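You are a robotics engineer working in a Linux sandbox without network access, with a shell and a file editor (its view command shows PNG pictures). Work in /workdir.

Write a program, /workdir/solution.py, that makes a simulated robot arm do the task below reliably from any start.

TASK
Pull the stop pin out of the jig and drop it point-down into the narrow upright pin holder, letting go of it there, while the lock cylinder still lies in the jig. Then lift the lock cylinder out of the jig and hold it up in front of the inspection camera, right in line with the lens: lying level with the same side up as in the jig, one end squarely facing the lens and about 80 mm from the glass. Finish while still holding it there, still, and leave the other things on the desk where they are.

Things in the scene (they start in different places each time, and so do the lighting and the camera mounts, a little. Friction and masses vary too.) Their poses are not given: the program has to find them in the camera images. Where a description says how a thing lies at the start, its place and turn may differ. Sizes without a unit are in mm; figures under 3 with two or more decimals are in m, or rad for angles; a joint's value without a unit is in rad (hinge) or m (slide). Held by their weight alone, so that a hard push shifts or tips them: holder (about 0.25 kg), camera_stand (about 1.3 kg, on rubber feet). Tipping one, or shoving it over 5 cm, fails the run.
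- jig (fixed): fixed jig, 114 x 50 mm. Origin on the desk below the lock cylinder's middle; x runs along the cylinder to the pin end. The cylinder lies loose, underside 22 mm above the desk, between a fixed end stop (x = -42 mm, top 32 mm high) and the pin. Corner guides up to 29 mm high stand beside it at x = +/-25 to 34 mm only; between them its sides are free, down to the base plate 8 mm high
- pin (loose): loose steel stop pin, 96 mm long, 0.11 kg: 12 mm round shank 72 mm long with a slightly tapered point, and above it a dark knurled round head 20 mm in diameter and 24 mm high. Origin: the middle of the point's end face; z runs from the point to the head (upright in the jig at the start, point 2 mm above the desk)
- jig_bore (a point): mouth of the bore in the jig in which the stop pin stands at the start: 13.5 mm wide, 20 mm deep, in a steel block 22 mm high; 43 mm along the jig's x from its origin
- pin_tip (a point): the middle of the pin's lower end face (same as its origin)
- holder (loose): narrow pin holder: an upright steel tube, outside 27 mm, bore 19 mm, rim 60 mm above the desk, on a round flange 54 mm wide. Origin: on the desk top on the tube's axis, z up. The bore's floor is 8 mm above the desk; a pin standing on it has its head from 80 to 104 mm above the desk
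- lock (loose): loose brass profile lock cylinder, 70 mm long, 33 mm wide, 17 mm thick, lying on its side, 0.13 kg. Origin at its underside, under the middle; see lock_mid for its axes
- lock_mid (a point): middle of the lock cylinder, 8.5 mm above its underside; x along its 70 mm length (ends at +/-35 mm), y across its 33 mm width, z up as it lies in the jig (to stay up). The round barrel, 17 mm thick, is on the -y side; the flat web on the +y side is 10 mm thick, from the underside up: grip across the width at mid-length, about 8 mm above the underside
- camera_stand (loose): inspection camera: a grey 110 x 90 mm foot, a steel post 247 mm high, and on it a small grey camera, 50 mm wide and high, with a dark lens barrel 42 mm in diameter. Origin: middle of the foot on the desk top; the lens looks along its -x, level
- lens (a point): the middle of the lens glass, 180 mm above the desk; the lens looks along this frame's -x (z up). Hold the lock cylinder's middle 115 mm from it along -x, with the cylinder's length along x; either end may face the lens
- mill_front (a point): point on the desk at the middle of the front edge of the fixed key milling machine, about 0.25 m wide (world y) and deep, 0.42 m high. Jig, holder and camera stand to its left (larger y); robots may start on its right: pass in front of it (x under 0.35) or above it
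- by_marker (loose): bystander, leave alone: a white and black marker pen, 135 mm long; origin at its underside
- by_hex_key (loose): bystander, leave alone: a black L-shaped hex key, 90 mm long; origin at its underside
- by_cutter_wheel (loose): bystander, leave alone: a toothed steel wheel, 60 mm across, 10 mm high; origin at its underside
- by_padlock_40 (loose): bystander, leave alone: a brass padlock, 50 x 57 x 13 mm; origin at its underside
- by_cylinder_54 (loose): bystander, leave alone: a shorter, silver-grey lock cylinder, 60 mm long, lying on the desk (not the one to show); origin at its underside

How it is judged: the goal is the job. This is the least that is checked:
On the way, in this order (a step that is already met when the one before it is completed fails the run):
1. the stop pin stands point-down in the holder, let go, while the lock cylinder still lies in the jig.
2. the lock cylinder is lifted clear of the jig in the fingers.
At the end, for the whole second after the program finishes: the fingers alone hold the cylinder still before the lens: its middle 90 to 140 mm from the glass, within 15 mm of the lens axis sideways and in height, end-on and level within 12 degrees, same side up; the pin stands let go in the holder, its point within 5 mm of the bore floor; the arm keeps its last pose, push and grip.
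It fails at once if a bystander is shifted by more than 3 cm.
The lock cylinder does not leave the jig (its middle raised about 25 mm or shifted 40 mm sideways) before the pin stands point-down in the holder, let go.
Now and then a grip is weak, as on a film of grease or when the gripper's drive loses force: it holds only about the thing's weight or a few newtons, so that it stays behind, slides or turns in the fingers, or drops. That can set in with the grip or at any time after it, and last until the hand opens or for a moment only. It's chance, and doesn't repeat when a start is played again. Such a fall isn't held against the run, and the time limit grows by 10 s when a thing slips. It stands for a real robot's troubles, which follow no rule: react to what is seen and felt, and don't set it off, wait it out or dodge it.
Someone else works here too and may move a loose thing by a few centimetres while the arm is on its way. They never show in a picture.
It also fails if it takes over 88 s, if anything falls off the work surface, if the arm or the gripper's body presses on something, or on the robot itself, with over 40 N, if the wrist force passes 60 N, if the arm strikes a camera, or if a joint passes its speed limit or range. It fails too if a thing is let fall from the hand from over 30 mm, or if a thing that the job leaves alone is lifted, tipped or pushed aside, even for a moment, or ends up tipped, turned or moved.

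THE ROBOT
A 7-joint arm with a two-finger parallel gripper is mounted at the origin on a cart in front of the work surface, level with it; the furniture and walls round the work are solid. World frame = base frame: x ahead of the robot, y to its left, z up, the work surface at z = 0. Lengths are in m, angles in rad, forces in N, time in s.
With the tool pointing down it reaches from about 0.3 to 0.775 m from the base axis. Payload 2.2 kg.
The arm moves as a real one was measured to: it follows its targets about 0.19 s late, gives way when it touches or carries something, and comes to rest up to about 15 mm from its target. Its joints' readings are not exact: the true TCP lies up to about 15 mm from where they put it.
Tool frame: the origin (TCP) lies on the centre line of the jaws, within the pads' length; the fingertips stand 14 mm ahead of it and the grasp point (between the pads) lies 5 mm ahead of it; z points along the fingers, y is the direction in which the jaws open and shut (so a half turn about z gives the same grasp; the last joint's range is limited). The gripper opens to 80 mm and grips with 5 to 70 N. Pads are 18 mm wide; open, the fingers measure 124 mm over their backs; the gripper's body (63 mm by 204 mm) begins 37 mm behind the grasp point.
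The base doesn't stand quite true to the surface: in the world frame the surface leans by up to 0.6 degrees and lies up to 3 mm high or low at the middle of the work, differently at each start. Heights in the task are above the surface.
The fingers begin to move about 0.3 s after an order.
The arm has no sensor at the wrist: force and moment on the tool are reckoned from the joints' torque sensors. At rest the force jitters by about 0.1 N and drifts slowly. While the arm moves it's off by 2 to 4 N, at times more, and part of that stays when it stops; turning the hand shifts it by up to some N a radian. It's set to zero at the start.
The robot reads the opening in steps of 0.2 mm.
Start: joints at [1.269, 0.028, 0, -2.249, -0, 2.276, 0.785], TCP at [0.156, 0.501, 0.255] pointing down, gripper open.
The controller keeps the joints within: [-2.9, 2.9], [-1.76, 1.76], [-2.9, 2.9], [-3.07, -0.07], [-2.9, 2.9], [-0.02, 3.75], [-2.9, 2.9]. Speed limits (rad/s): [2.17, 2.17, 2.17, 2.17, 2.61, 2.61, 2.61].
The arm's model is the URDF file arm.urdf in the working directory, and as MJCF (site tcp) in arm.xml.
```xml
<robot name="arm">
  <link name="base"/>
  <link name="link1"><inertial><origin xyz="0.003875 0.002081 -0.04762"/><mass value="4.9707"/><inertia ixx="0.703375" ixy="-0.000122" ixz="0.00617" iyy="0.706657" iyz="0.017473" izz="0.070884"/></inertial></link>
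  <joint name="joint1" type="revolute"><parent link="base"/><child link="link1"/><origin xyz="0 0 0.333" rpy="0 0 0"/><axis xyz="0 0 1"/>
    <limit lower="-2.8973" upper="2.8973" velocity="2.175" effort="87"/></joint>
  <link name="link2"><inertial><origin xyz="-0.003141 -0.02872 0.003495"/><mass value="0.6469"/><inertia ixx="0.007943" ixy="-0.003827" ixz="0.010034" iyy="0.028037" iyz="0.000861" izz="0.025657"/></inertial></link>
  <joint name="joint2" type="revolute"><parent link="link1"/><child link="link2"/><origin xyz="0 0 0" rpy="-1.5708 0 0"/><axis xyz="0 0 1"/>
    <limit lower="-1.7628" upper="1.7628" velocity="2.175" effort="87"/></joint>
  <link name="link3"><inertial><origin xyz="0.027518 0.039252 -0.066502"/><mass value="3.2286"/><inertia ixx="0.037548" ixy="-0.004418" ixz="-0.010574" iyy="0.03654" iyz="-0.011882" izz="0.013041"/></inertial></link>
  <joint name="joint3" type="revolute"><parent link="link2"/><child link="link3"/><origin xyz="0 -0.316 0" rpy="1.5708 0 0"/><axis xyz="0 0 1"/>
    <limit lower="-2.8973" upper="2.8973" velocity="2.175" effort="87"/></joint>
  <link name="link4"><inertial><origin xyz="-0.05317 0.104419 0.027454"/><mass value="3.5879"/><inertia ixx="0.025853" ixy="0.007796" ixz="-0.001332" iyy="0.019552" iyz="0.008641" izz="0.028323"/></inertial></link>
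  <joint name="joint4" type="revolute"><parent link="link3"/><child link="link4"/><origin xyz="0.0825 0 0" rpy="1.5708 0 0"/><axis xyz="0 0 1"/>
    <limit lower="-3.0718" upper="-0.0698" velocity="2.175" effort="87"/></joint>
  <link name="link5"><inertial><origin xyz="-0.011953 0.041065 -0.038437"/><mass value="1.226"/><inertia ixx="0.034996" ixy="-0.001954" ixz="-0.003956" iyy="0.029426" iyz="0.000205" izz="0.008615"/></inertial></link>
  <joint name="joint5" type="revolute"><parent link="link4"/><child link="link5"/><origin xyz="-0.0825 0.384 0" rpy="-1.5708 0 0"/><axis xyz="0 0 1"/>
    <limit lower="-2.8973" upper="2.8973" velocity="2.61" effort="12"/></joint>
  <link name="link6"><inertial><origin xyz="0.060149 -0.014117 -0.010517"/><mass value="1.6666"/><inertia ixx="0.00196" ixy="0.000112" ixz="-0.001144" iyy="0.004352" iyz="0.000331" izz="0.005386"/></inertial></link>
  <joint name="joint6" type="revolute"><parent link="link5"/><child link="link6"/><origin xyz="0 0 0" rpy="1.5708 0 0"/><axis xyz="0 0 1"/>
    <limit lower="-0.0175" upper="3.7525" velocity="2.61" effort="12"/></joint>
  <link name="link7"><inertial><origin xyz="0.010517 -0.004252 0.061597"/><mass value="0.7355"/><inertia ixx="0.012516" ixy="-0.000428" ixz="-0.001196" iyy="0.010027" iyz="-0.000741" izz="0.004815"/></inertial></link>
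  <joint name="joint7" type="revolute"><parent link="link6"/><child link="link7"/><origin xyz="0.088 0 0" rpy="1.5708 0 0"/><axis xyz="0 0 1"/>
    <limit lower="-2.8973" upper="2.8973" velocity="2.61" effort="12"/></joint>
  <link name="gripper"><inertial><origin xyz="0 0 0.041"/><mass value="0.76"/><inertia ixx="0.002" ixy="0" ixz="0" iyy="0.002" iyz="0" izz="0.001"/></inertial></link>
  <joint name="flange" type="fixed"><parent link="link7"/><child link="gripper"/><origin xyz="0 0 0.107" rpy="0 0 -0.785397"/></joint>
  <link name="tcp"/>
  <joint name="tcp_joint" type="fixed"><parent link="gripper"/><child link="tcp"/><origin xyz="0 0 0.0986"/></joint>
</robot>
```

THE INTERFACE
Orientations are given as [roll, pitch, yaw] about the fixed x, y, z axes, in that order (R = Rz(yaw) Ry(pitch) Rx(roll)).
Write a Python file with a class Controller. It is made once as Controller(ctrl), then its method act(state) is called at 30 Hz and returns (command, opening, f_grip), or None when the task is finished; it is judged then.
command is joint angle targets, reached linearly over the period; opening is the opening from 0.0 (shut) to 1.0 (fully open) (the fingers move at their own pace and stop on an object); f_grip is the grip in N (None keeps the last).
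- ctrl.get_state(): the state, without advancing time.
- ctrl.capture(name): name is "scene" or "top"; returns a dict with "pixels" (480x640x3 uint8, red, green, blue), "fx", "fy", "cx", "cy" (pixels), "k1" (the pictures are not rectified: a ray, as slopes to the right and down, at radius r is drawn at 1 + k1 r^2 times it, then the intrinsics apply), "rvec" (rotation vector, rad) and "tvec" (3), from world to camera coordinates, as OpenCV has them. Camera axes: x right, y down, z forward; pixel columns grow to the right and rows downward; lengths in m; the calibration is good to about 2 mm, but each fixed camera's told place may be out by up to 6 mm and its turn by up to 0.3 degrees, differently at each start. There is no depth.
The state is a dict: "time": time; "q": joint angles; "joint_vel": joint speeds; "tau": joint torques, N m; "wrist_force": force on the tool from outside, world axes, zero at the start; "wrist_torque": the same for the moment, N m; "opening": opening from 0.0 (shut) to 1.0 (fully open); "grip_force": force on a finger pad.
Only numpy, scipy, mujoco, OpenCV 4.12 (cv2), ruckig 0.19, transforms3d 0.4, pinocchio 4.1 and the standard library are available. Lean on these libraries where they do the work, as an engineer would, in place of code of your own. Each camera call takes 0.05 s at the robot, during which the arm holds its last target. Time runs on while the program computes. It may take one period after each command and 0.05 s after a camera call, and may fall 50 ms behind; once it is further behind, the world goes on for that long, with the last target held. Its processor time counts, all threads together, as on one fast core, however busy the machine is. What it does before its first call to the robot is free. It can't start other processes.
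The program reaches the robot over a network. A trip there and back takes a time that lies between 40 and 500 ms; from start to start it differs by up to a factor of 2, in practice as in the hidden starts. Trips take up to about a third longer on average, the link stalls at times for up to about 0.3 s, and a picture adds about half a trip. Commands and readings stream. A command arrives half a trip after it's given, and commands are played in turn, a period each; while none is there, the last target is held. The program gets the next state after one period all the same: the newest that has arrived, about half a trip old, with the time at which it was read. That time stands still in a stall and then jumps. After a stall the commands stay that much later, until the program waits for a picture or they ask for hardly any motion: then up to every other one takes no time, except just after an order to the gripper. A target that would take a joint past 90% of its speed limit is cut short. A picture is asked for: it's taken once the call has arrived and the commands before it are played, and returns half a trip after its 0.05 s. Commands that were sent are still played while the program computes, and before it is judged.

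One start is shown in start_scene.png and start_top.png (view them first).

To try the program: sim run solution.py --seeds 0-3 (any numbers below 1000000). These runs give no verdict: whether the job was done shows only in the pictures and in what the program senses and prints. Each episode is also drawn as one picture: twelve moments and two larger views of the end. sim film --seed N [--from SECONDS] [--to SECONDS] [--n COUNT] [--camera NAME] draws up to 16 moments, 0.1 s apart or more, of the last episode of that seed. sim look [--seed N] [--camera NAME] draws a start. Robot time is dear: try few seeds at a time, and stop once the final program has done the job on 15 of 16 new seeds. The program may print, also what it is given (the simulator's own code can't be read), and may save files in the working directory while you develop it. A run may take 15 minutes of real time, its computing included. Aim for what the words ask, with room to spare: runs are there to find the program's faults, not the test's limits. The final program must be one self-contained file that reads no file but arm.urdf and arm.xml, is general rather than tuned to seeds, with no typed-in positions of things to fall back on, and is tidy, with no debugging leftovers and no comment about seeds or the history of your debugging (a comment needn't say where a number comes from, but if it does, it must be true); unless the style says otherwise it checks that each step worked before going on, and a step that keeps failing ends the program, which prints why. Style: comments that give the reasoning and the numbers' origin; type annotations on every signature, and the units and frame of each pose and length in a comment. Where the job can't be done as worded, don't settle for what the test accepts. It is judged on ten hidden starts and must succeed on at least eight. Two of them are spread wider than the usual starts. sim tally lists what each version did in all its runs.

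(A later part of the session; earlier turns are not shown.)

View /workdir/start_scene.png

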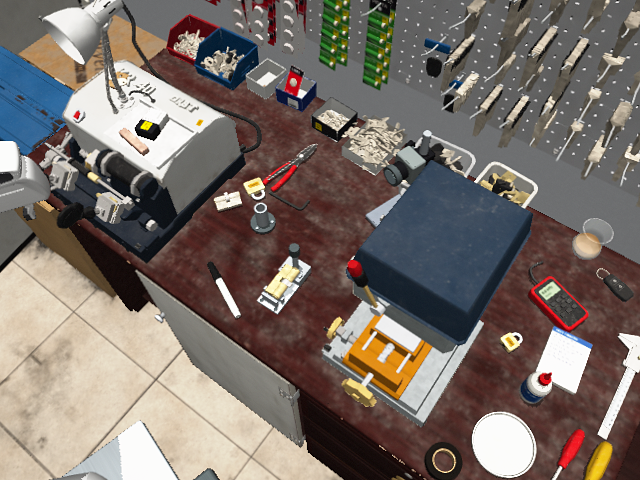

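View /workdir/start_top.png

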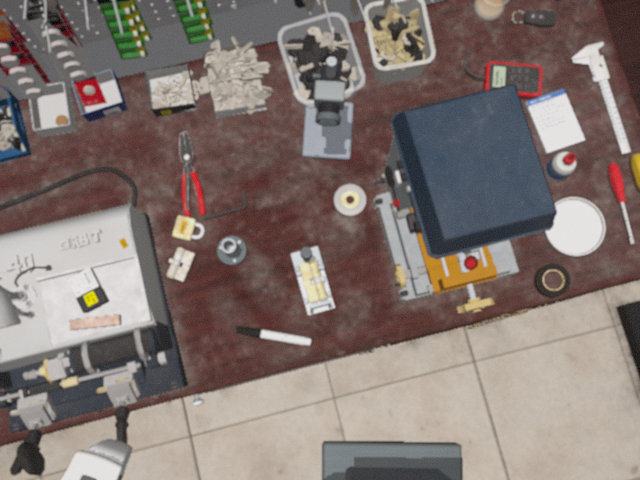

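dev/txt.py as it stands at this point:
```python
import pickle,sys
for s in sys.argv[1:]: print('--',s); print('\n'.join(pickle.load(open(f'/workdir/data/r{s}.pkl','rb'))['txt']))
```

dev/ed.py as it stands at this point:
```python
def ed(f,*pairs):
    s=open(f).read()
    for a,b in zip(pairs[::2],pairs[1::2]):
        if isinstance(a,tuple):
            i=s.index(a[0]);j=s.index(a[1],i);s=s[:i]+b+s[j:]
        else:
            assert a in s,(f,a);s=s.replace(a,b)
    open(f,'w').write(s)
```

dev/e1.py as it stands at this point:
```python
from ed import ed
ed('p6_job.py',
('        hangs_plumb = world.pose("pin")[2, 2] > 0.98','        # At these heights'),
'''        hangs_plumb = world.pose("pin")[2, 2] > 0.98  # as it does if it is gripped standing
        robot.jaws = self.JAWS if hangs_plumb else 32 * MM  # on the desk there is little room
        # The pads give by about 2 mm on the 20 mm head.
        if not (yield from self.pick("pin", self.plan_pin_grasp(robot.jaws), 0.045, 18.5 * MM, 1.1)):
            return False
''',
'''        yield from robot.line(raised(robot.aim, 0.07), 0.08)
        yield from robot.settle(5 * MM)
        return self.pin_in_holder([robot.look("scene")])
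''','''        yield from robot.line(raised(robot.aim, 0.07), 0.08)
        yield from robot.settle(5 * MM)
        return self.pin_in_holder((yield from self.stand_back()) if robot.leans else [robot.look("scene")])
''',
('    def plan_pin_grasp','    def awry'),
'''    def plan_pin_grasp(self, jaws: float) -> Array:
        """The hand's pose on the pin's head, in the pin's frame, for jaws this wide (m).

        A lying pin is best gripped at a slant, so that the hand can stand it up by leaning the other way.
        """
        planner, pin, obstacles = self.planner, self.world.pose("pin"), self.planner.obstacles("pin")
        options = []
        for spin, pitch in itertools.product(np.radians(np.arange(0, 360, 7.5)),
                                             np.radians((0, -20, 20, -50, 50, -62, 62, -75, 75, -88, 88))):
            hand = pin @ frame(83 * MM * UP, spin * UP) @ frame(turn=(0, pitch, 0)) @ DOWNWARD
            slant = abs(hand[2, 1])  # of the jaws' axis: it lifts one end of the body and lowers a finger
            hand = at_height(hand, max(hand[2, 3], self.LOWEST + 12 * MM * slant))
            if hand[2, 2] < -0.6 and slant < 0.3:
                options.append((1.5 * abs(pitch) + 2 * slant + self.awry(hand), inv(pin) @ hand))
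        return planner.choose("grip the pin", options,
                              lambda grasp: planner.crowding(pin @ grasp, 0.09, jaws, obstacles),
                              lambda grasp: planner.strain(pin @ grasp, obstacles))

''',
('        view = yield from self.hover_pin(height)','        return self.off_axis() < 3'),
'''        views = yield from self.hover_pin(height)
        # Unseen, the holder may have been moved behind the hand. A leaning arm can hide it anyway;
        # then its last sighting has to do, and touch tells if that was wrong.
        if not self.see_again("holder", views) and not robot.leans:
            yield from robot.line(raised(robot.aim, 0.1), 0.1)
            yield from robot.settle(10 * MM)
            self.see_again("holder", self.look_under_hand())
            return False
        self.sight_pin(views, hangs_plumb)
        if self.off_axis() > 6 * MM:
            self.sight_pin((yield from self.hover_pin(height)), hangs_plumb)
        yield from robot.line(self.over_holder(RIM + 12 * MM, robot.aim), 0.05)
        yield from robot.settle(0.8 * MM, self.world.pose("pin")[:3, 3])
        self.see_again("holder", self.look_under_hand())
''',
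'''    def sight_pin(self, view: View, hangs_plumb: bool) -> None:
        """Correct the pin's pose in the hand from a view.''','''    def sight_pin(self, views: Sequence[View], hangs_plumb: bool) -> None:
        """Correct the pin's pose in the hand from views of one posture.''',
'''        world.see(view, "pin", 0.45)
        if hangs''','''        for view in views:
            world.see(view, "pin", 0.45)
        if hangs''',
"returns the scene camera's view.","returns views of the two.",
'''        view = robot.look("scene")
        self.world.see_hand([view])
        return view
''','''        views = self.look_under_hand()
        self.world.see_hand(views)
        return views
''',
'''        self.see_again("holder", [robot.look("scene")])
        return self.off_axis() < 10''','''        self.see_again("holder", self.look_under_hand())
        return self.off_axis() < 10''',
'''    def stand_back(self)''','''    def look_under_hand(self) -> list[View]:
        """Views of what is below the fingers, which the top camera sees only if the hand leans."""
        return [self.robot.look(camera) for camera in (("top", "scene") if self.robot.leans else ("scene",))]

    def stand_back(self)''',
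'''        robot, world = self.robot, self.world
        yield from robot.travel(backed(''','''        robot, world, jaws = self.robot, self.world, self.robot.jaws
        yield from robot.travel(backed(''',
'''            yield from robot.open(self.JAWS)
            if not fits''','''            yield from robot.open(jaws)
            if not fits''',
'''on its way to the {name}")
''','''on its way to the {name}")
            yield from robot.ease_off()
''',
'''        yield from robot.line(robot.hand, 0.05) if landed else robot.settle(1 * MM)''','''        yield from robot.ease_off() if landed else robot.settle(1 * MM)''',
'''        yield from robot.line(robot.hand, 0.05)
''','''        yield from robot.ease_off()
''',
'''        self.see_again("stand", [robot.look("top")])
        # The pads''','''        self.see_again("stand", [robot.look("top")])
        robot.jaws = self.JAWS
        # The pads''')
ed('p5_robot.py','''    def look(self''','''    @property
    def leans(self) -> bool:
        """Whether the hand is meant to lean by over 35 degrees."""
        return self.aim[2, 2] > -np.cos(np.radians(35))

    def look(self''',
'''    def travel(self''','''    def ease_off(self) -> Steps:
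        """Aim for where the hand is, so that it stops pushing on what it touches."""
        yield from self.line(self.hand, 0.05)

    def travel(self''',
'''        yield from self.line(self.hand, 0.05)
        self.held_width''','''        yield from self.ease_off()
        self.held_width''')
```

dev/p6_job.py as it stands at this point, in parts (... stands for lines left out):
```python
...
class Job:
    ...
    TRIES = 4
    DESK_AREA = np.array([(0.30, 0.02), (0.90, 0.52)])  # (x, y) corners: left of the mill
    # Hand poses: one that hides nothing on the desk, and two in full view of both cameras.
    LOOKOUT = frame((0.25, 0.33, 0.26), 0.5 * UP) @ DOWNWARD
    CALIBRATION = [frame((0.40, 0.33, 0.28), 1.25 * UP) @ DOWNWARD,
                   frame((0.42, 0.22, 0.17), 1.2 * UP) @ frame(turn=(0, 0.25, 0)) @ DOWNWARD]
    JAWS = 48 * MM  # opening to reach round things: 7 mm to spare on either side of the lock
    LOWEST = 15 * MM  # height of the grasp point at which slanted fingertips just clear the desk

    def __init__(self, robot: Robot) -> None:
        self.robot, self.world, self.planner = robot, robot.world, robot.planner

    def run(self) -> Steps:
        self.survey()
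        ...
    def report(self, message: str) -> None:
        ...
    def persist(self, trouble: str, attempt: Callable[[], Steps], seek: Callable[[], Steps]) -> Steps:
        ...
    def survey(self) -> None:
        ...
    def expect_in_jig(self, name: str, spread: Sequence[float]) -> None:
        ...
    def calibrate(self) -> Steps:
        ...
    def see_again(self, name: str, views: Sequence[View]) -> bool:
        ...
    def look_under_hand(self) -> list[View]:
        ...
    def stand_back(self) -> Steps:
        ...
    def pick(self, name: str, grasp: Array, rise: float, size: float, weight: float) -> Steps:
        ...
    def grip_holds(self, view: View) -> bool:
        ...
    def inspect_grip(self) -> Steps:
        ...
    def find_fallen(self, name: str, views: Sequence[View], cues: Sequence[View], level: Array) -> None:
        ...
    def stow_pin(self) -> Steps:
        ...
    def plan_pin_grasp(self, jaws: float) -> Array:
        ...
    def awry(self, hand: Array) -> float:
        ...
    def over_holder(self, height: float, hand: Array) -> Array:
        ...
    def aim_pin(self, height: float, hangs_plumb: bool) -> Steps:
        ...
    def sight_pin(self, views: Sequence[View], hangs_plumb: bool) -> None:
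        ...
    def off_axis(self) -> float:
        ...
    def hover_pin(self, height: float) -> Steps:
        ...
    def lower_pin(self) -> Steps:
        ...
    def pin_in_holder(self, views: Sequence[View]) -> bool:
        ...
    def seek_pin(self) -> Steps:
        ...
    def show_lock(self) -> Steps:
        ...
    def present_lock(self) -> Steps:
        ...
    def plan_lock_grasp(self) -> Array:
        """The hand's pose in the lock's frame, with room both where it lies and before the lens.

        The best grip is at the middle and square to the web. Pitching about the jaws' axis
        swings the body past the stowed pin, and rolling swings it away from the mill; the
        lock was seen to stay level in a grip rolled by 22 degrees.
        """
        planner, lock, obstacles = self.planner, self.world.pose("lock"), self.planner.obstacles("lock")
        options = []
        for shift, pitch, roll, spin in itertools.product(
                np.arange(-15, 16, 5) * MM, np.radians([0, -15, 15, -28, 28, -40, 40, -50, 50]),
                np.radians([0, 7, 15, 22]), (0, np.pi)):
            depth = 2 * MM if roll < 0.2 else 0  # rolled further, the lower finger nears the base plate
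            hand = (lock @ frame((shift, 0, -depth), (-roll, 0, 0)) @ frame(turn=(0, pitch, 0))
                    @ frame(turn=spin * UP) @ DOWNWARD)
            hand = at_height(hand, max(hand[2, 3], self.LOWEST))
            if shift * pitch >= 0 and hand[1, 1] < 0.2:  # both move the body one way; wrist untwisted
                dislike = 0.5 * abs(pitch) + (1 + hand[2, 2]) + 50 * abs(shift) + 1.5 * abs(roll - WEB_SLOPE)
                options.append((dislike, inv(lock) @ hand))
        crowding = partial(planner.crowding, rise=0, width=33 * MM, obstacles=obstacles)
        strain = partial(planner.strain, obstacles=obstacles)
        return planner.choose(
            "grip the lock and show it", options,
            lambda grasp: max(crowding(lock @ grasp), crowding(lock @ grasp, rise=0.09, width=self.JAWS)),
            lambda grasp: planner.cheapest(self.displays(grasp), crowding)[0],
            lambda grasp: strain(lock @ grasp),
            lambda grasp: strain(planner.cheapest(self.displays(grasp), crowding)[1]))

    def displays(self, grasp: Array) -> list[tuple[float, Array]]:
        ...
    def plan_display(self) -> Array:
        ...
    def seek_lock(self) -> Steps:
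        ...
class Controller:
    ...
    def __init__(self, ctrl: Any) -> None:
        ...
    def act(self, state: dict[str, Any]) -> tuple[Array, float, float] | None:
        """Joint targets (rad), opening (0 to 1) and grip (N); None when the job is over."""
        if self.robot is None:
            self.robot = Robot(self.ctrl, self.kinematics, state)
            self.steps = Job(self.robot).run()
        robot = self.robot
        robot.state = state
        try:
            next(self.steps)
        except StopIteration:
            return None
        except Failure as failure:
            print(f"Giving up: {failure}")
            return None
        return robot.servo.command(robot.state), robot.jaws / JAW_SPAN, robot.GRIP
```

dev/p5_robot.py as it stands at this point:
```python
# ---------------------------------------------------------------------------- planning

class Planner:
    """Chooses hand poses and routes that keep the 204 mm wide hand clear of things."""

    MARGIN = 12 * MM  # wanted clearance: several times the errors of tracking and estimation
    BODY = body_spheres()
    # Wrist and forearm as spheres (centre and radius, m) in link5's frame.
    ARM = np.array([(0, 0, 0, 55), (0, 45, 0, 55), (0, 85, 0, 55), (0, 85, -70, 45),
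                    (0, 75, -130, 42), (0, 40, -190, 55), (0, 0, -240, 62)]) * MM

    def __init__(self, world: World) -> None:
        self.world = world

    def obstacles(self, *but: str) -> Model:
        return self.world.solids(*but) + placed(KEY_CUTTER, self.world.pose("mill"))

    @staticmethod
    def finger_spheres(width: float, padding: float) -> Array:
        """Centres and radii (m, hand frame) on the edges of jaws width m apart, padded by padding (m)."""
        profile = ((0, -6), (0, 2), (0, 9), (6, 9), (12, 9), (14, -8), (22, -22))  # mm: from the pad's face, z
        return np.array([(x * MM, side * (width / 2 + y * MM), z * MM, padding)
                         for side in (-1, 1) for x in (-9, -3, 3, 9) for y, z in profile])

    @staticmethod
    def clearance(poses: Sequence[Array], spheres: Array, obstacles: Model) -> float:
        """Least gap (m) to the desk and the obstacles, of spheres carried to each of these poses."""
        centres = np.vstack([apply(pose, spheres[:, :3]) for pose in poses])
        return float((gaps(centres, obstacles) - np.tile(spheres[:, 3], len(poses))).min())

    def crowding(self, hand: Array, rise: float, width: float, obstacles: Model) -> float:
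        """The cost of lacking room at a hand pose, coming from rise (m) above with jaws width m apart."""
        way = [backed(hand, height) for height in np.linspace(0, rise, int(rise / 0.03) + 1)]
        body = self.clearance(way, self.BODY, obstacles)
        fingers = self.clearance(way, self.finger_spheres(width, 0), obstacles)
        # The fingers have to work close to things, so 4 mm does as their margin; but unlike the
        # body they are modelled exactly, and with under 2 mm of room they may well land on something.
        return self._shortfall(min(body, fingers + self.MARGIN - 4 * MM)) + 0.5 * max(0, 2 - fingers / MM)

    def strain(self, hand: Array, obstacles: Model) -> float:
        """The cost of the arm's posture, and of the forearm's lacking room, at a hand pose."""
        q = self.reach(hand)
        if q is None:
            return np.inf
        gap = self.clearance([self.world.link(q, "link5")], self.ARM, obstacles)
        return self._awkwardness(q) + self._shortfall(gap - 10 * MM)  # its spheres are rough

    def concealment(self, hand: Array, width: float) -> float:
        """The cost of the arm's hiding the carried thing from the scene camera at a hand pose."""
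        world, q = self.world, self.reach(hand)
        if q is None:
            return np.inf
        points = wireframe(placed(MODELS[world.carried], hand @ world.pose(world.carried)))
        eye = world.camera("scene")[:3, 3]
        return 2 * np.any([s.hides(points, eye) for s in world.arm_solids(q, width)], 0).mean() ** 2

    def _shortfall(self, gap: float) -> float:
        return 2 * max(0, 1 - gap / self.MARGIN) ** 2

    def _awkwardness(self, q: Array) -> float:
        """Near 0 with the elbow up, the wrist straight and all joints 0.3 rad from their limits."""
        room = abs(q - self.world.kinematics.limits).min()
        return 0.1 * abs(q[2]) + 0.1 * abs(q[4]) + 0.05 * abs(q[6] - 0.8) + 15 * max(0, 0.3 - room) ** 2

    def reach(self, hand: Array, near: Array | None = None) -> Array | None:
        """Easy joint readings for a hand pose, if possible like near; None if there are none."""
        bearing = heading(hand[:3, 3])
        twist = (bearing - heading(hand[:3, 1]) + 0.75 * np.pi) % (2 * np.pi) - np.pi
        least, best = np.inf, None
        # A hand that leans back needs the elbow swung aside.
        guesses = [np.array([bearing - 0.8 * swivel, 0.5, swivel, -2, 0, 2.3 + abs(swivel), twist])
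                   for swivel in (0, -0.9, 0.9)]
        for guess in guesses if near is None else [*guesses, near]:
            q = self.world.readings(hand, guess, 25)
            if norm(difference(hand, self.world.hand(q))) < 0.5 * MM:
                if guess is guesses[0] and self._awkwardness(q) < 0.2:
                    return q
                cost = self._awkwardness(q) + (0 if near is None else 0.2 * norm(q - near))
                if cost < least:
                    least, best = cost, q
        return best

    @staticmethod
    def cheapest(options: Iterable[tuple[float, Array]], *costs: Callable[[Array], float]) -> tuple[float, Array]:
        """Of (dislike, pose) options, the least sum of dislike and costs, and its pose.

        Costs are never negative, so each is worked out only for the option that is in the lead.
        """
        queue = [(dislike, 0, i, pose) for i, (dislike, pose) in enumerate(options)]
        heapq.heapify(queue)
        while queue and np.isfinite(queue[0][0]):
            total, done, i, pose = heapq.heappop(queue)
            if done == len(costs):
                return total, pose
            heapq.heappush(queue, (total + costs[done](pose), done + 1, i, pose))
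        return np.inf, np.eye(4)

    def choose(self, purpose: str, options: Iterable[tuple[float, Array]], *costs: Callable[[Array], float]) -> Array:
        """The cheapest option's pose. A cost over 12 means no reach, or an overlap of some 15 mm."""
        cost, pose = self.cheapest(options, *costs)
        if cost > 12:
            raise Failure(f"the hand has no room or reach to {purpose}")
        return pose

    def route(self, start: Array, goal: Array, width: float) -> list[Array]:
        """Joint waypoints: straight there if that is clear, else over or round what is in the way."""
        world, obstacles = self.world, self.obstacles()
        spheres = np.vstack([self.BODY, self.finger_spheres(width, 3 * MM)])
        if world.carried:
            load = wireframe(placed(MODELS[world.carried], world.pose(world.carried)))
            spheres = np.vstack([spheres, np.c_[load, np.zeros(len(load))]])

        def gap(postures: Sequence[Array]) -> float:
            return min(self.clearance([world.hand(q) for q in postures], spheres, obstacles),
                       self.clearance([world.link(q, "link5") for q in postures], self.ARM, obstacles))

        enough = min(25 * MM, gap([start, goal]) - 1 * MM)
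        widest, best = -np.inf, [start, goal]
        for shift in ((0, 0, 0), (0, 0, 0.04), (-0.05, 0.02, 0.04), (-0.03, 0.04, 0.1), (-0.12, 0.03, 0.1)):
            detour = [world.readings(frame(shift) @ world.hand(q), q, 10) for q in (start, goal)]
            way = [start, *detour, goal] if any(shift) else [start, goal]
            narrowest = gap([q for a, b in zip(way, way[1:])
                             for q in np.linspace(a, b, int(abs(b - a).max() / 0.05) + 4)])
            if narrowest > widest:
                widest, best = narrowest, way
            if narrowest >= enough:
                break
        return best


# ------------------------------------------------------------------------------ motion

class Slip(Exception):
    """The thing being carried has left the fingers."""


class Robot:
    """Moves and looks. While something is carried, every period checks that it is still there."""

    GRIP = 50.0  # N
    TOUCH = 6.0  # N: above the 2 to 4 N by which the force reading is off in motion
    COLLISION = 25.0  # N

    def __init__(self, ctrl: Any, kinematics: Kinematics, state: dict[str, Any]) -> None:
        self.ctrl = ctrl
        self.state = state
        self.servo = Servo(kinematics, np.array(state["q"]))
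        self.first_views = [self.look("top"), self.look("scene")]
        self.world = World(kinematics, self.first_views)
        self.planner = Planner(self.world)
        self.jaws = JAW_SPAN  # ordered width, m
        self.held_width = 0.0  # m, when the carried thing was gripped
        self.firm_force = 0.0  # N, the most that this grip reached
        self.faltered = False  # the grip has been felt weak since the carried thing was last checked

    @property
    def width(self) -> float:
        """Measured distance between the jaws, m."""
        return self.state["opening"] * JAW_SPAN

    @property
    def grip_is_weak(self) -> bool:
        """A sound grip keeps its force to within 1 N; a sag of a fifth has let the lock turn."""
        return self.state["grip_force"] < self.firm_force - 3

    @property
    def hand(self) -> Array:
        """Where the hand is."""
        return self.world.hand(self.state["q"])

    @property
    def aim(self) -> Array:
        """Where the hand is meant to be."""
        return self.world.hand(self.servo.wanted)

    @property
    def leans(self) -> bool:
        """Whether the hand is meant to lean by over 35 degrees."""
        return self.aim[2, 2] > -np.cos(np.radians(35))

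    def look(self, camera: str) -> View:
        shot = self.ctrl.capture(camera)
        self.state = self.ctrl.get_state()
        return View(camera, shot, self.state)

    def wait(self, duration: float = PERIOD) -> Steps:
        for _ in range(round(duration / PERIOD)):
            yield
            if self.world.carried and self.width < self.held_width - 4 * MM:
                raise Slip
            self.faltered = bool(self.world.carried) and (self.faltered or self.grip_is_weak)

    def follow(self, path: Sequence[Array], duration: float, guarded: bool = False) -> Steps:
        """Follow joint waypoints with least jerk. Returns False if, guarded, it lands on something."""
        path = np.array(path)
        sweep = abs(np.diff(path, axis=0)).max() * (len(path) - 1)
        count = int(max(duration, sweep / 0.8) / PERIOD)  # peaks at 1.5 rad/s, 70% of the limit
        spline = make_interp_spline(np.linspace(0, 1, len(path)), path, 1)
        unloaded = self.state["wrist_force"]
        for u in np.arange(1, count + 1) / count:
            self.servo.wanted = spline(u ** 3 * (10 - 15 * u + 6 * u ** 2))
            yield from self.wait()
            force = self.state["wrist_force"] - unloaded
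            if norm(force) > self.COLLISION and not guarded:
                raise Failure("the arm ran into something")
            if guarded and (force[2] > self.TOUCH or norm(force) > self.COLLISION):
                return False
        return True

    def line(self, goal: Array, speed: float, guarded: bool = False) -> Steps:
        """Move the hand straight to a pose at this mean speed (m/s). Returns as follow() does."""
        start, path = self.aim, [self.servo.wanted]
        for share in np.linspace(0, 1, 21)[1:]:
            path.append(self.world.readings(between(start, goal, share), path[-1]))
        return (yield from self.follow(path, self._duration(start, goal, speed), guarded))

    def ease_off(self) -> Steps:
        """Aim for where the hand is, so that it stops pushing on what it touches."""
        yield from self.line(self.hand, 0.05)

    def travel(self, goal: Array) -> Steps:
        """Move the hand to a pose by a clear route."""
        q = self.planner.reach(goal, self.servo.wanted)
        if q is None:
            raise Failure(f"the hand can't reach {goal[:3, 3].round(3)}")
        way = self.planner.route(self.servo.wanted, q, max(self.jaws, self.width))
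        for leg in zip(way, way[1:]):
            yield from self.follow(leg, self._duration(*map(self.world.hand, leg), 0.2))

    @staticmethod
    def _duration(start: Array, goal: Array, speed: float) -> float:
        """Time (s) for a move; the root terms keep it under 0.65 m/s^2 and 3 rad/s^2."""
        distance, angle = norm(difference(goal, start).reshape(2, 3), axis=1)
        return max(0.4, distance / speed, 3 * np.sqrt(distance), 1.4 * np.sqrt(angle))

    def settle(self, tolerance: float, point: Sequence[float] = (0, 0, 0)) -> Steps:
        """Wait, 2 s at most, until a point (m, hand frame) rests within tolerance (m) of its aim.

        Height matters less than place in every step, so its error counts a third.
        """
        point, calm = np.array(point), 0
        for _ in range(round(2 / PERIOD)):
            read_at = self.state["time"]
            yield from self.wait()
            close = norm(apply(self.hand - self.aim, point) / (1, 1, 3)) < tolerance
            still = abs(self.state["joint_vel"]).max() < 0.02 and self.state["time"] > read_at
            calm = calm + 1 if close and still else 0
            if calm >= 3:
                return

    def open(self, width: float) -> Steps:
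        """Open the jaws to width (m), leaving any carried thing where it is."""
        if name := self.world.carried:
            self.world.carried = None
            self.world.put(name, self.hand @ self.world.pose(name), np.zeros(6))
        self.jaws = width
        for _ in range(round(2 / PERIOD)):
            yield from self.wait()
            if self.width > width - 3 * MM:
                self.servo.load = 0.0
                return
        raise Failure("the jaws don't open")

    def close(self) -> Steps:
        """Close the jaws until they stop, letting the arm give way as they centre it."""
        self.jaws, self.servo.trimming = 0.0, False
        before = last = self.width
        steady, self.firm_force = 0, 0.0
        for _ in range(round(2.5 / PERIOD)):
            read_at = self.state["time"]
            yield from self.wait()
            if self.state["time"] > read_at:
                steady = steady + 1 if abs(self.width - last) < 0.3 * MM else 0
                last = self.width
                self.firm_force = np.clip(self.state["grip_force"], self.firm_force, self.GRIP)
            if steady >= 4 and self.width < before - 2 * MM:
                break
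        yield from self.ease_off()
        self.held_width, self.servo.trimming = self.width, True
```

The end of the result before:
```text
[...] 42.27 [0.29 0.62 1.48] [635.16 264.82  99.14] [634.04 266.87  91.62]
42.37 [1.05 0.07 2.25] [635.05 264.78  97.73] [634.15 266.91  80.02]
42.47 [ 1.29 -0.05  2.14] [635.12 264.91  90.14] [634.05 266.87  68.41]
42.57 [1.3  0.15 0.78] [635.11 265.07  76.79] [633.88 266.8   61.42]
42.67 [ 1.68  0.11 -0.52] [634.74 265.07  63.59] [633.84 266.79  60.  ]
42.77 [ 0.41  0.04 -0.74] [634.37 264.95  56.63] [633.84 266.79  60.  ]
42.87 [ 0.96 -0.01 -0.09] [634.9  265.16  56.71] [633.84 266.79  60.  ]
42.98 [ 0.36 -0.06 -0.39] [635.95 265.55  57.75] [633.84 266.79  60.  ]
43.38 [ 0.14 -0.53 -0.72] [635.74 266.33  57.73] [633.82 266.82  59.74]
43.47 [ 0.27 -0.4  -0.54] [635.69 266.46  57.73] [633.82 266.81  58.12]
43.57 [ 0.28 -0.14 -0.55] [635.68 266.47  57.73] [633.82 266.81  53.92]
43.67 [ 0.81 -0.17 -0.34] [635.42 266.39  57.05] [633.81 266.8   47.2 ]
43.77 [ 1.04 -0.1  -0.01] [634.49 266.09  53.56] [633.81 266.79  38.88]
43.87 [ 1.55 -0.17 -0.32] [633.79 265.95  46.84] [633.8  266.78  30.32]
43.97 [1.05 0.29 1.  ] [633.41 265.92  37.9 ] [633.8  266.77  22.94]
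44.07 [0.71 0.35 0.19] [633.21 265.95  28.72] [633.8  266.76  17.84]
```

```bash
cd /workdir/dev && sh goi.sh 20,22,26 "WHAT='pin';SPAN=(1.3,2.6)"; python txt.py 20 22 26 | grep "refit\|pick\|^--\| lock \| pin "
```

```text
seed 20: ran (22.35 s, 3.93 s of it while the program computed)
  peaks (forces smoothed over 0.04 s; joint_speed as a share of its limit): {'wrist_N': 1.68, 'joint_speed': 0.58}; upsets: ['holder was moved 26 mm at 3.3 s']
     10.0 s  poor grip on the pin: 18.0 mm, 29 N
    inject pin 14.0 [516.8 287.2 178.2]
     15.1 s  the holder has moved by 36 mm
     15.3 s  the pin slipped from the fingers
     19.4 s  the pin has fallen to [506. 345.   3.] mm
    Giving up: the hand has no room or reach to grip the pin
seed 22: ran (31.12 s, 4.27 s of it while the program computed)
  peaks (forces smoothed over 0.04 s; joint_speed as a share of its limit): {'wrist_N': 39.0, 'joint_speed': 0.75}
    inject pin 11.9 [546.1 210.9 178. ]
     12.9 s  the pin slipped from the fingers
     16.9 s  the pin has fallen to [546. 257.   4.] mm
    Giving up: the arm ran into something
seed 26: ran (88.78 s, 8.21 s of it while the program computed)
  peaks (forces smoothed over 0.04 s; joint_speed as a share of its limit): {'wrist_N': 7.33, 'joint_speed': 0.58}
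    inject pin 11.5 [493.3 143.2 179.1]
     12.4 s  the pin slipped from the fingers
     16.4 s  the pin has fallen to [512. 227.  19.] mm
     34.1 s  the pin met the holder's rim
     50.7 s  the holder has moved by 15 mm
     51.5 s  the pin has fallen to [569. 422.   9.] mm
     76.1 s  the pin met the holder's rim
     82.4 s  the pin met the holder's rim
    Giving up: the pin's point doesn't find the holder's bore
seed 20 drawn, picture: /workdir/pics/film_59_20.png
seed 22 drawn, picture: /workdir/pics/film_59_22.png
seed 26 drawn, picture: /workdir/pics/film_59_26.png
3 run
-- 20
  6.1 pick pin [ 0. -0. 83.] rpy [ 0.   0.  61.4] clear 74.8 [ 0.5  0.5 -0.  -2.  -0.   2.6  0.2]
 12.0 picked True width 17.7 49.99749429523945 [ 0.2 -0.   0.4]
 15.1 #8 scene pin 0.13 n=49 NO [427.5 389.   97.8] d [0. 0. 0.] [0. 0. 0.]
 15.3 ** the pin slipped from the fingers
 19.4 #10 scene pin 0.15 n=53 NO [398.3 408.3   8. ] d [0. 0. 0.] [0. 0. 0.]
 19.4 #10 scene pin 0.14 n=73 NO [528.2 270.3   2. ] d [0. 0. 0.] [0. 0. 0.]
 19.3 #9 top pin 0.65 n=98 ok [505.2 345.2   4.2] d [-2.5 -1.6  0.9] [-0.9 -0.  -3.2]
 19.4 #10 scene pin 0.62 n=112 ok [505.7 345.2   3. ] d [ 0.4 -0.1 -1.2] [-0.9 -0.5  0. ]
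 19.4 ** the pin has fallen to [506. 345.   3.] mm
-- 22
  6.4 pick pin [ 0.  0. 83.] rpy [ 0.  0. 56.] clear 56.2 [ 0.4  0.5 -0.  -2.1 -0.   2.6  0.2]
 10.4 picked True width 17.7 49.89687670022249 [0.  0.  0.8]
 12.9 ** the pin slipped from the fingers
 16.9 #9 scene pin 0.08 n=71 NO [546.8 211.4   2. ] d [0. 0. 0.] [0. 0. 0.]
 16.8 #8 top pin 0.66 n=98 ok [546.  257.    4.3] d [-1.   0.2  1. ] [-1.   0.1 -1.4]
 16.9 #9 scene pin 0.62 n=118 ok [546.1 256.8   3.6] d [ 0.1 -0.2 -0.7] [-1.1 -0.1 -0.2]
 16.9 ** the pin has fallen to [546. 257.   4.] mm
 16.9 pick pin [-4.2  0.  83.4] rpy [-7.3  8.9 92.4] clear 13.5 [ 0.6  0.7 -0.  -1.8 -0.4  2.6  0. ]
 24.8 picked True width 17.6 49.97348204255104 [ 0.  -0.   0.6]
-- 26
  5.8 pick pin [ 0.  0. 83.] rpy [ 0.  0. 55.] clear 24.4 [ 0.3  0.3 -0.  -2.3 -0.   2.7  0.1]
  9.7 picked True width 17.7 49.993214160203934 [0.4 0.  0.6]
 12.4 ** the pin slipped from the fingers
 16.4 #9 scene pin 0.05 n=69 NO [493.1 144.6   2. ] d [0. 0. 0.] [0. 0. 0.]
 16.2 #8 top pin 0.51 n=111 ok [511.1 227.3  21.4] d [ 0.5 -1.4 -1.2] [0.  0.3 2. ]
 16.4 #9 scene pin 0.62 n=119 ok [511.5 226.9  18.5] d [ 0.5 -0.3 -2.9] [ 1.6 -0.4  0.5]
 16.4 ** the pin has fallen to [512. 227.  19.] mm
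 16.4 pick pin [-7.2  0.  82.2] rpy [-7.2  8.4 74.4] clear -1.4 [ 0.6  0.7 -0.  -1.9 -0.3  2.6  0.3]
 23.7 picked True width 17.3 49.92320582270622 [ 0.1 -0.   0.7]
 30.3 #12 top pin 0.00 n=0 NO [510.2 350.8  92. ] d [0. 0. 0.] [0. 0. 0.]
 30.4 #13 scene pin 0.00 n=0 NO [510.2 350.9  92.1] d [0. 0. 0.] [0. 0. 0.]
 34.1 ** the pin met the holder's rim
 35.6 #16 top pin 0.00 n=0 NO [508.2 351.9 109.1] d [0. 0. 0.] [0. 0. 0.]
 35.8 #17 scene pin 0.53 n=24 ok [509.9 351.2 108.6] d [ 2.  -0.9  0.4] [ 0.  -0.3 -0.1]
 51.5 #25 scene pin 0.03 n=69 NO [493. 145.   2.] d [0. 0. 0.] [0. 0. 0.]
 51.4 #24 top pin 0.60 n=100 ok [568.7 422.5   8.7] d [-0.6 -0.9  0.7] [-0.3 -0.1  2.4]
 51.5 #25 scene pin 0.56 n=101 ok [568.8 422.2   8.6] d [ 0.1 -0.3 -0. ] [-0.6 -0.3  0.2]
 51.5 ** the pin has fallen to [569. 422.   9.] mm
 51.5 pick pin [-4.9 -0.  83.1] rpy [ -0.   14.  -61.4] clear 14.2 [ 0.5  0.9  0.  -1.5  0.3  2.4  2.1]
 59.3 picked True width 17.6 49.77725073695183 [0.3 0.  1.1]
 67.8 #28 top pin 0.00 n=0 NO [500.1 339.8  95. ] d [0. 0. 0.] [0. 0. 0.]
 67.9 #29 scene pin 0.00 n=0 NO [500.1 339.7  95. ] d [0. 0. 0.] [0. 0. 0.]
 72.2 #32 top pin 0.00 n=0 NO [494.9 337.3 108.3] d [0. 0. 0.] [0. 0. 0.]
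 72.3 #33 scene pin 0.00 n=0 NO [495.  337.3 108.3] d [0. 0. 0.] [0. 0. 0.]
 76.1 ** the pin met the holder's rim
 77.9 #36 top pin 0.00 n=0 NO [493.4 336.9 120.3] d [0. 0. 0.] [0. 0. 0.]
 78.0 #37 scene pin 0.00 n=0 NO [493.3 336.9 120. ] d [0. 0. 0.] [0. 0. 0.]
 82.4 ** the pin met the holder's rim
 84.5 #40 top pin 0.00 n=0 NO [494.  337.1 130.4] d [0. 0. 0.] [0. 0. 0.]
 84.6 #41 scene pin 0.00 n=0 NO [494.  337.1 130.4] d [0. 0. 0.] [0. 0. 0.]
```

```bash
cd /workdir/dev && cp p6_job.py p6_lean.bak && cat > e1.py <<'E'
from ed import ed
ed('p6_job.py',
('        hangs_plumb = world.pose("pin")[2, 2] > 0.98','        # At these heights'),
'''        hangs_plumb = world.pose("pin")[2, 2] > 0.98  # as it does if it is gripped standing
        robot.jaws = self.JAWS if hangs_plumb else 32 * MM  # on the desk there is little room
        grasp = self.plan_pin_grasp(83 * MM if hangs_plumb else self.HINGE, robot.jaws)
        # The pads give by about 2 mm on the 20 mm head.
        if not (yield from self.pick("pin", grasp, 0.045, 18 * MM, 1.1)):
            return False
        if not hangs_plumb:
            yield from self.right_pin()
''',
'''(yield from self.stand_back()) if robot.leans else [robot.look("scene")])''','''[robot.look("scene")])''',
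('    def plan_pin_grasp','    def awry'),
'''    def plan_pin_grasp(self, along: float, jaws: float) -> Array:
        """The hand's pose in the pin's frame, along (m) from its point, for jaws this wide (m)."""
        planner, pin, obstacles = self.planner, self.world.pose("pin"), self.planner.obstacles("pin")
        options = []
        for spin, pitch in itertools.product(np.radians(np.arange(0, 360, 7.5)), np.radians(range(-90, 91, 15))):
            hand = pin @ frame(along * UP, spin * UP) @ frame(turn=(0, pitch, 0)) @ DOWNWARD
            lean = norm(hand[:2, 2])
            if hand[2, 2] < -0.8 and abs(hand[2, 1]) < 0.3:  # from above, with the jaws about level
                options.append((1.5 * lean + self.awry(hand), inv(pin) @ planner.off_desk(hand, jaws)))
        return planner.choose("grip the pin", options,
                              lambda grasp: planner.crowding(pin @ grasp, 0.09, jaws, obstacles),
                              lambda grasp: planner.strain(pin @ grasp, obstacles))

    def right_pin(self) -> Steps:
        """Turn a pin that was picked up lying until it hangs down from the fingers.

        A hand that leaned over instead would hide the holder from both cameras. So the point is
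        set against a side of the fixed jig's block, and the hand, gripping lightly, swings up
        over it while the head turns between the pads.
        """
        robot, world, planner = self.robot, self.world, self.planner
        gripped, obstacles = world.pose("pin"), planner.obstacles()
        slant = np.arctan2(abs(gripped[0, 2]), -gripped[2, 2])  # between pin and fingers
        from_hinge = (frame(turn=np.pi * (gripped[0, 2] < 0) * UP) @ DOWNWARD
                      @ frame(-apply(gripped, self.HINGE * UP)))

        def swing(upright: Array, left: float) -> Array:
            """The hand pose with this share of the swing left; the pin leans towards upright's x."""
            # Leaning by over 50 degrees, the pin would be pushed along itself rather than turned.
            pin = upright @ frame((left * 4 * MM, 0, 0), (0, left * min(slant, np.radians(50)), 0))
            return pin @ frame(self.HINGE * UP, (0, -left * slant, 0)) @ from_hinge

        # The pin's poses (mm and degrees, jig frame) with its shank touching each free side of the block.
        sides = [(0.0, world.pose("jig") @ frame(np.array([x, y, 10]) * MM, np.radians(yaw) * UP))
                 for x, y, yaw in ((66, 0, 0), (42, 31, 90), (42, -31, -90))]
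        upright = planner.choose(
            "stand the pin up", sides,
            lambda side: max(planner.crowding(swing(side, left), 0.06, robot.width, obstacles) for left in (0, 1)),
            lambda side: sum(planner.strain(swing(side, left), obstacles) for left in (0, 1)))
        yield from robot.line(at_height(robot.aim, 0.13), 0.08)
        yield from robot.travel(raised(swing(upright, 1), 0.06))
        yield from robot.settle(3 * MM)
        if not (yield from robot.line(swing(upright, 1), 0.05, guarded=True)):
            raise Failure("something lies where the pin was to be stood up")
        yield from robot.squeeze(robot.LIGHT_GRIP)
        yield from robot.trace([swing(upright, left) for left in np.linspace(1, 0, 21)[1:]], 2.5)
        yield from robot.settle(1.5 * MM)
        yield from robot.squeeze(robot.GRIP)
        world.put("pin", inv(robot.hand) @ upright, np.zeros(6))
        yield from robot.line(frame(8 * MM * upright[:3, 0]) @ robot.aim, 0.05)

''',
('        views = yield from self.hover_pin(height)','        return self.off_axis() < 3'),
'''        view = yield from self.hover_pin(height)
        if not self.see_again("holder", [view]):  # perhaps it has been moved behind the hand
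            yield from robot.line(raised(robot.aim, 0.1), 0.1)
            yield from robot.settle(10 * MM)
            self.see_again("holder", [robot.look("scene")])
            return False
        self.sight_pin(view, hangs_plumb)
        if self.off_axis() > 6 * MM:
            self.sight_pin((yield from self.hover_pin(height)), hangs_plumb)
        yield from robot.line(self.over_holder(RIM + 12 * MM, robot.aim), 0.05)
        yield from robot.settle(0.8 * MM, self.world.pose("pin")[:3, 3])
        self.see_again("holder", [robot.look("scene")])
''',
'''    def sight_pin(self, views: Sequence[View], hangs_plumb: bool) -> None:
        """Correct the pin's pose in the hand from views of one posture.''','''    def sight_pin(self, view: View, hangs_plumb: bool) -> None:
        """Correct the pin's pose in the hand from a view.''',
'''        for view in views:
            world.see(view, "pin", 0.45)
        if hangs''','''        world.see(view, "pin", 0.45)
        if hangs''',
"returns views of the two.","returns the scene camera's view.",
'''        views = self.look_under_hand()
        self.world.see_hand(views)
        return views
''','''        view = robot.look("scene")
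        self.world.see_hand([view])
        return view
''',
'self.see_again("holder", self.look_under_hand())','self.see_again("holder", [robot.look("scene")])',
('    def look_under_hand','    def stand_back'),'',
('    LOWEST = 15','\n\n    def __init__'),"    HINGE = 90 * MM  # from the pin's point: gripped here, its head stays on the pads as it turns",
'''            hand = at_height(hand, max(hand[2, 3], self.LOWEST))
''','',
"options.append((dislike, inv(lock) @ hand))","options.append((dislike, inv(lock) @ planner.off_desk(hand, self.JAWS)))",
"robot.jaws / JAW_SPAN, robot.GRIP","robot.jaws / JAW_SPAN, robot.grip")
ed('p5_robot.py',('    @property\n    def leans','    def look(self'),'',
('        start, path = self.aim, [self.servo.wanted]','    def ease_off'),
'''        start = self.aim
        poses = [between(start, goal, share) for share in np.linspace(0, 1, 21)[1:]]
        return (yield from self.trace(poses, self._duration(start, goal, speed), guarded))

''',
'''    def line(self''','''    def trace(self, poses: Sequence[Array], duration: float, guarded: bool = False) -> Steps:
        """Move the hand on through closely spaced poses in duration (s). Returns as follow() does."""
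        path = [self.servo.wanted]
        for pose in poses:
            path.append(self.world.readings(pose, path[-1]))
        return (yield from self.follow(path, duration, guarded))

    def line(self''',
'''    GRIP = 50.0  # N
''','''    GRIP = 50.0  # N
    LIGHT_GRIP = 7.0  # N: enough to carry the pin, but it can be turned between the pads
''',
'''        self.held_width = 0.0''','''        self.grip = self.GRIP  # ordered force, N
        self.held_width = 0.0''',
'''    def close(self)''','''    def squeeze(self, force: float) -> Steps:
        """Change the grip to this force (N)."""
        self.grip = force
        yield from self.wait(0.6)  # twice the fingers' delay

    def close(self)''',
'''    @staticmethod
    def clearance''','''    def off_desk(self, hand: Array, width: float) -> Array:
        """The hand pose, raised if need be so that jaws width m apart clear the desk by 3 mm."""
        lowest = apply(hand, self.finger_spheres(width, 0)[:, :3])[:, 2].min()
        return raised(hand, max(0, 3 * MM - lowest))

    @staticmethod
    def clearance''')
E
python e1.py;  sh goi.sh 22,26 "WHAT='pin';SPAN=(1.3,2.6)"; python txt.py 22 26 | grep "refit\|pick\|^--\| lock \| pin "
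```

```text
seed 22: ran (61.88 s, 5.37 s of it while the program computed)
  peaks (forces smoothed over 0.04 s; joint_speed as a share of its limit): {'wrist_N': 3.53, 'joint_speed': 0.59}
    inject pin 12.0 [546.1 210.8 178.3]
     12.9 s  the pin slipped from the fingers
     17.0 s  the pin has fallen to [544. 256.   4.] mm
     44.7 s  the pin stands in the holder
     54.3 s  taking a closer look at the lock in the fingers
     60.5 s  the lock's middle is held at [-114.    1.   -0.] mm in the lens's frame
seed 26: stopped at 88.00 s: out of time (88.0 s, 7.15 s of it while the program computed)
  peaks (forces smoothed over 0.04 s; joint_speed as a share of its limit): {'wrist_N': 6.2, 'joint_speed': 0.59}
    inject pin 11.4 [493.4 143.2 179. ]
     12.3 s  the pin slipped from the fingers
     16.3 s  the pin has fallen to [513. 227.   7.] mm
     36.2 s  the pin met the holder's rim
     42.1 s  the holder has moved by 9 mm
     46.0 s  the pin has fallen to [444. 287.   4.] mm
     73.5 s  the pin stands in the holder
     82.6 s  taking a closer look at the lock in the fingers
seed 22 drawn, picture: /workdir/pics/film_61_22.png
seed 26 drawn, picture: /workdir/pics/film_61_26.png
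2 run
-- 22
  6.4 pick pin [ 0.  0. 83.] rpy [ 0.  0. 56.] clear 56.2 [ 0.4  0.5 -0.  -2.1 -0.   2.6  0.2]
 10.5 picked True width 17.7 49.87471606582403 [0.  0.  0.9]
 12.9 ** the pin slipped from the fingers
 17.0 #9 scene pin 0.08 n=71 NO [546.8 211.4   2. ] d [0. 0. 0.] [0. 0. 0.]
 16.9 #8 top pin 0.64 n=98 ok [543.8 256.6   4.6] d [ 0.9 -0.1  1.3] [-1.  -0.2  0.5]
 17.0 #9 scene pin 0.60 n=118 ok [544.1 256.5   3.7] d [ 0.3 -0.1 -0.9] [-1.5 -0.2 -0. ]
 17.0 ** the pin has fallen to [544. 256.   4.] mm
 17.0 pick pin [-4.2 -0.  90.4] rpy [-7.6 -5.4 96.4] clear 22.8 [ 0.6  0.7  0.  -2.   0.   2.8 -0.4]
 24.8 picked True width 17.7 49.84016798436642 [-0.6  0.   0.7]
 39.0 #12 scene pin 0.84 n=50 ok [467.4 389.3  95.3] d [-1.4 -3.5 -0.5] [-2.1  0.4  0. ]
 44.7 #15 scene pin 0.51 n=53 ok [469.1 393.    8. ] d [0.4 0.6 0. ] [ 1.6 -0.8  0. ]
 44.7 ** the pin stands in the holder
 44.8 pick lock [ 0.  0. -2.] rpy [ -7.    0.  -11.5] clear 35.8 [ 0.4  0.6 -0.  -2.1 -0.2  2.6  1.6]
 50.7 picked True width 31.6 49.89976088314421 [-0.9  0.   1.3]
 54.3 ** taking a closer look at the lock in the fingers
 56.4 #22 scene lock 0.64 n=49 ok [541.6 210.6 180.4] d [-0.1 -0.3 -0.2] [ 0.2  0.4 -0.4]
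   refit True [ 0.  -0.  -0.7] [ 0.  -0.6 -0.1]
-- 26
  5.7 pick pin [ 0. -0. 83.] rpy [ 0.  0. 55.] clear 24.4 [ 0.3  0.3 -0.  -2.3 -0.   2.7  0.1]
  9.6 picked True width 17.7 49.99294884502888 [0.4 0.  0.6]
 12.3 ** the pin slipped from the fingers
 16.3 #9 scene pin 0.04 n=69 NO [493.1 144.5   2. ] d [0. 0. 0.] [0. 0. 0.]
 16.2 #8 top pin 0.52 n=106 ok [512.7 227.4   7.3] d [ 1.3 -1.  -0.7] [-0.1  0.   2.7]
 16.3 #9 scene pin 0.61 n=119 ok [513.1 227.3   7.3] d [ 0.4 -0.1  0. ] [-0.   0.   0.5]
 16.3 ** the pin has fallen to [513. 227.   7.] mm
 16.3 pick pin [-13.7   0.   90. ] rpy [15.5 14.6 79.3] clear 0.9 [ 0.5  0.9 -0.  -1.5 -0.   2.  -0. ]
 22.5 picked True width 16.0 48.397554606199265 [ 0.   0.  -0.1]
 34.1 #12 scene pin 0.49 n=48 ok [508.7 352.4  93.9] d [-2.4 -0.4 -0.3] [-0.5  0.6  0. ]
 36.2 ** the pin met the holder's rim
 37.7 #14 scene pin 0.53 n=48 ok [510.1 354.2 108.3] d [0.1 1.5 0.1] [ 0.7 -0.3  0. ]
 46.0 #19 scene pin 0.04 n=69 NO [493.2 144.3   2. ] d [0. 0. 0.] [0. 0. 0.]
 45.8 #18 top pin 0.60 n=98 ok [443.4 286.8   4.3] d [-0.4  0.   0.9] [-1.1 -0.6 -0.1]
 46.0 #19 scene pin 0.57 n=110 ok [443.6 286.8   3.8] d [ 0.2 -0.  -0.5] [-0.9 -0.5  0.1]
 46.0 ** the pin has fallen to [444. 287.   4.] mm
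 46.0 pick pin [-3.6  0.  90.4] rpy [  7.5   5.8 -60. ] clear 26.3 [ 0.7  0.6  0.1 -2.3  0.2  3.   2.3]
 54.4 picked True width 17.7 49.84294272959232 [ 0.  0. -0.]
 67.1 #22 scene pin 0.16 n=48 NO [518.1 360.5  95. ] d [0. 0. 0.] [0. 0. 0.]
 73.5 #25 scene pin 0.45 n=52 ok [519.2 362.9   8.3] d [1.5 2.6 0.3] [ 7.8 -4.1  0. ]
 73.5 ** the pin stands in the holder
 73.6 pick lock [ 0.  0. -2.] rpy [-7.   0.  17.5] clear 35.7 [ 0.3  0.4 -0.1 -2.4 -0.4  2.9  1.1]
 78.9 picked True width 31.6 50.543659481963914 [-0.7  0.   0.3]
 82.6 ** taking a closer look at the lock in the fingers
```

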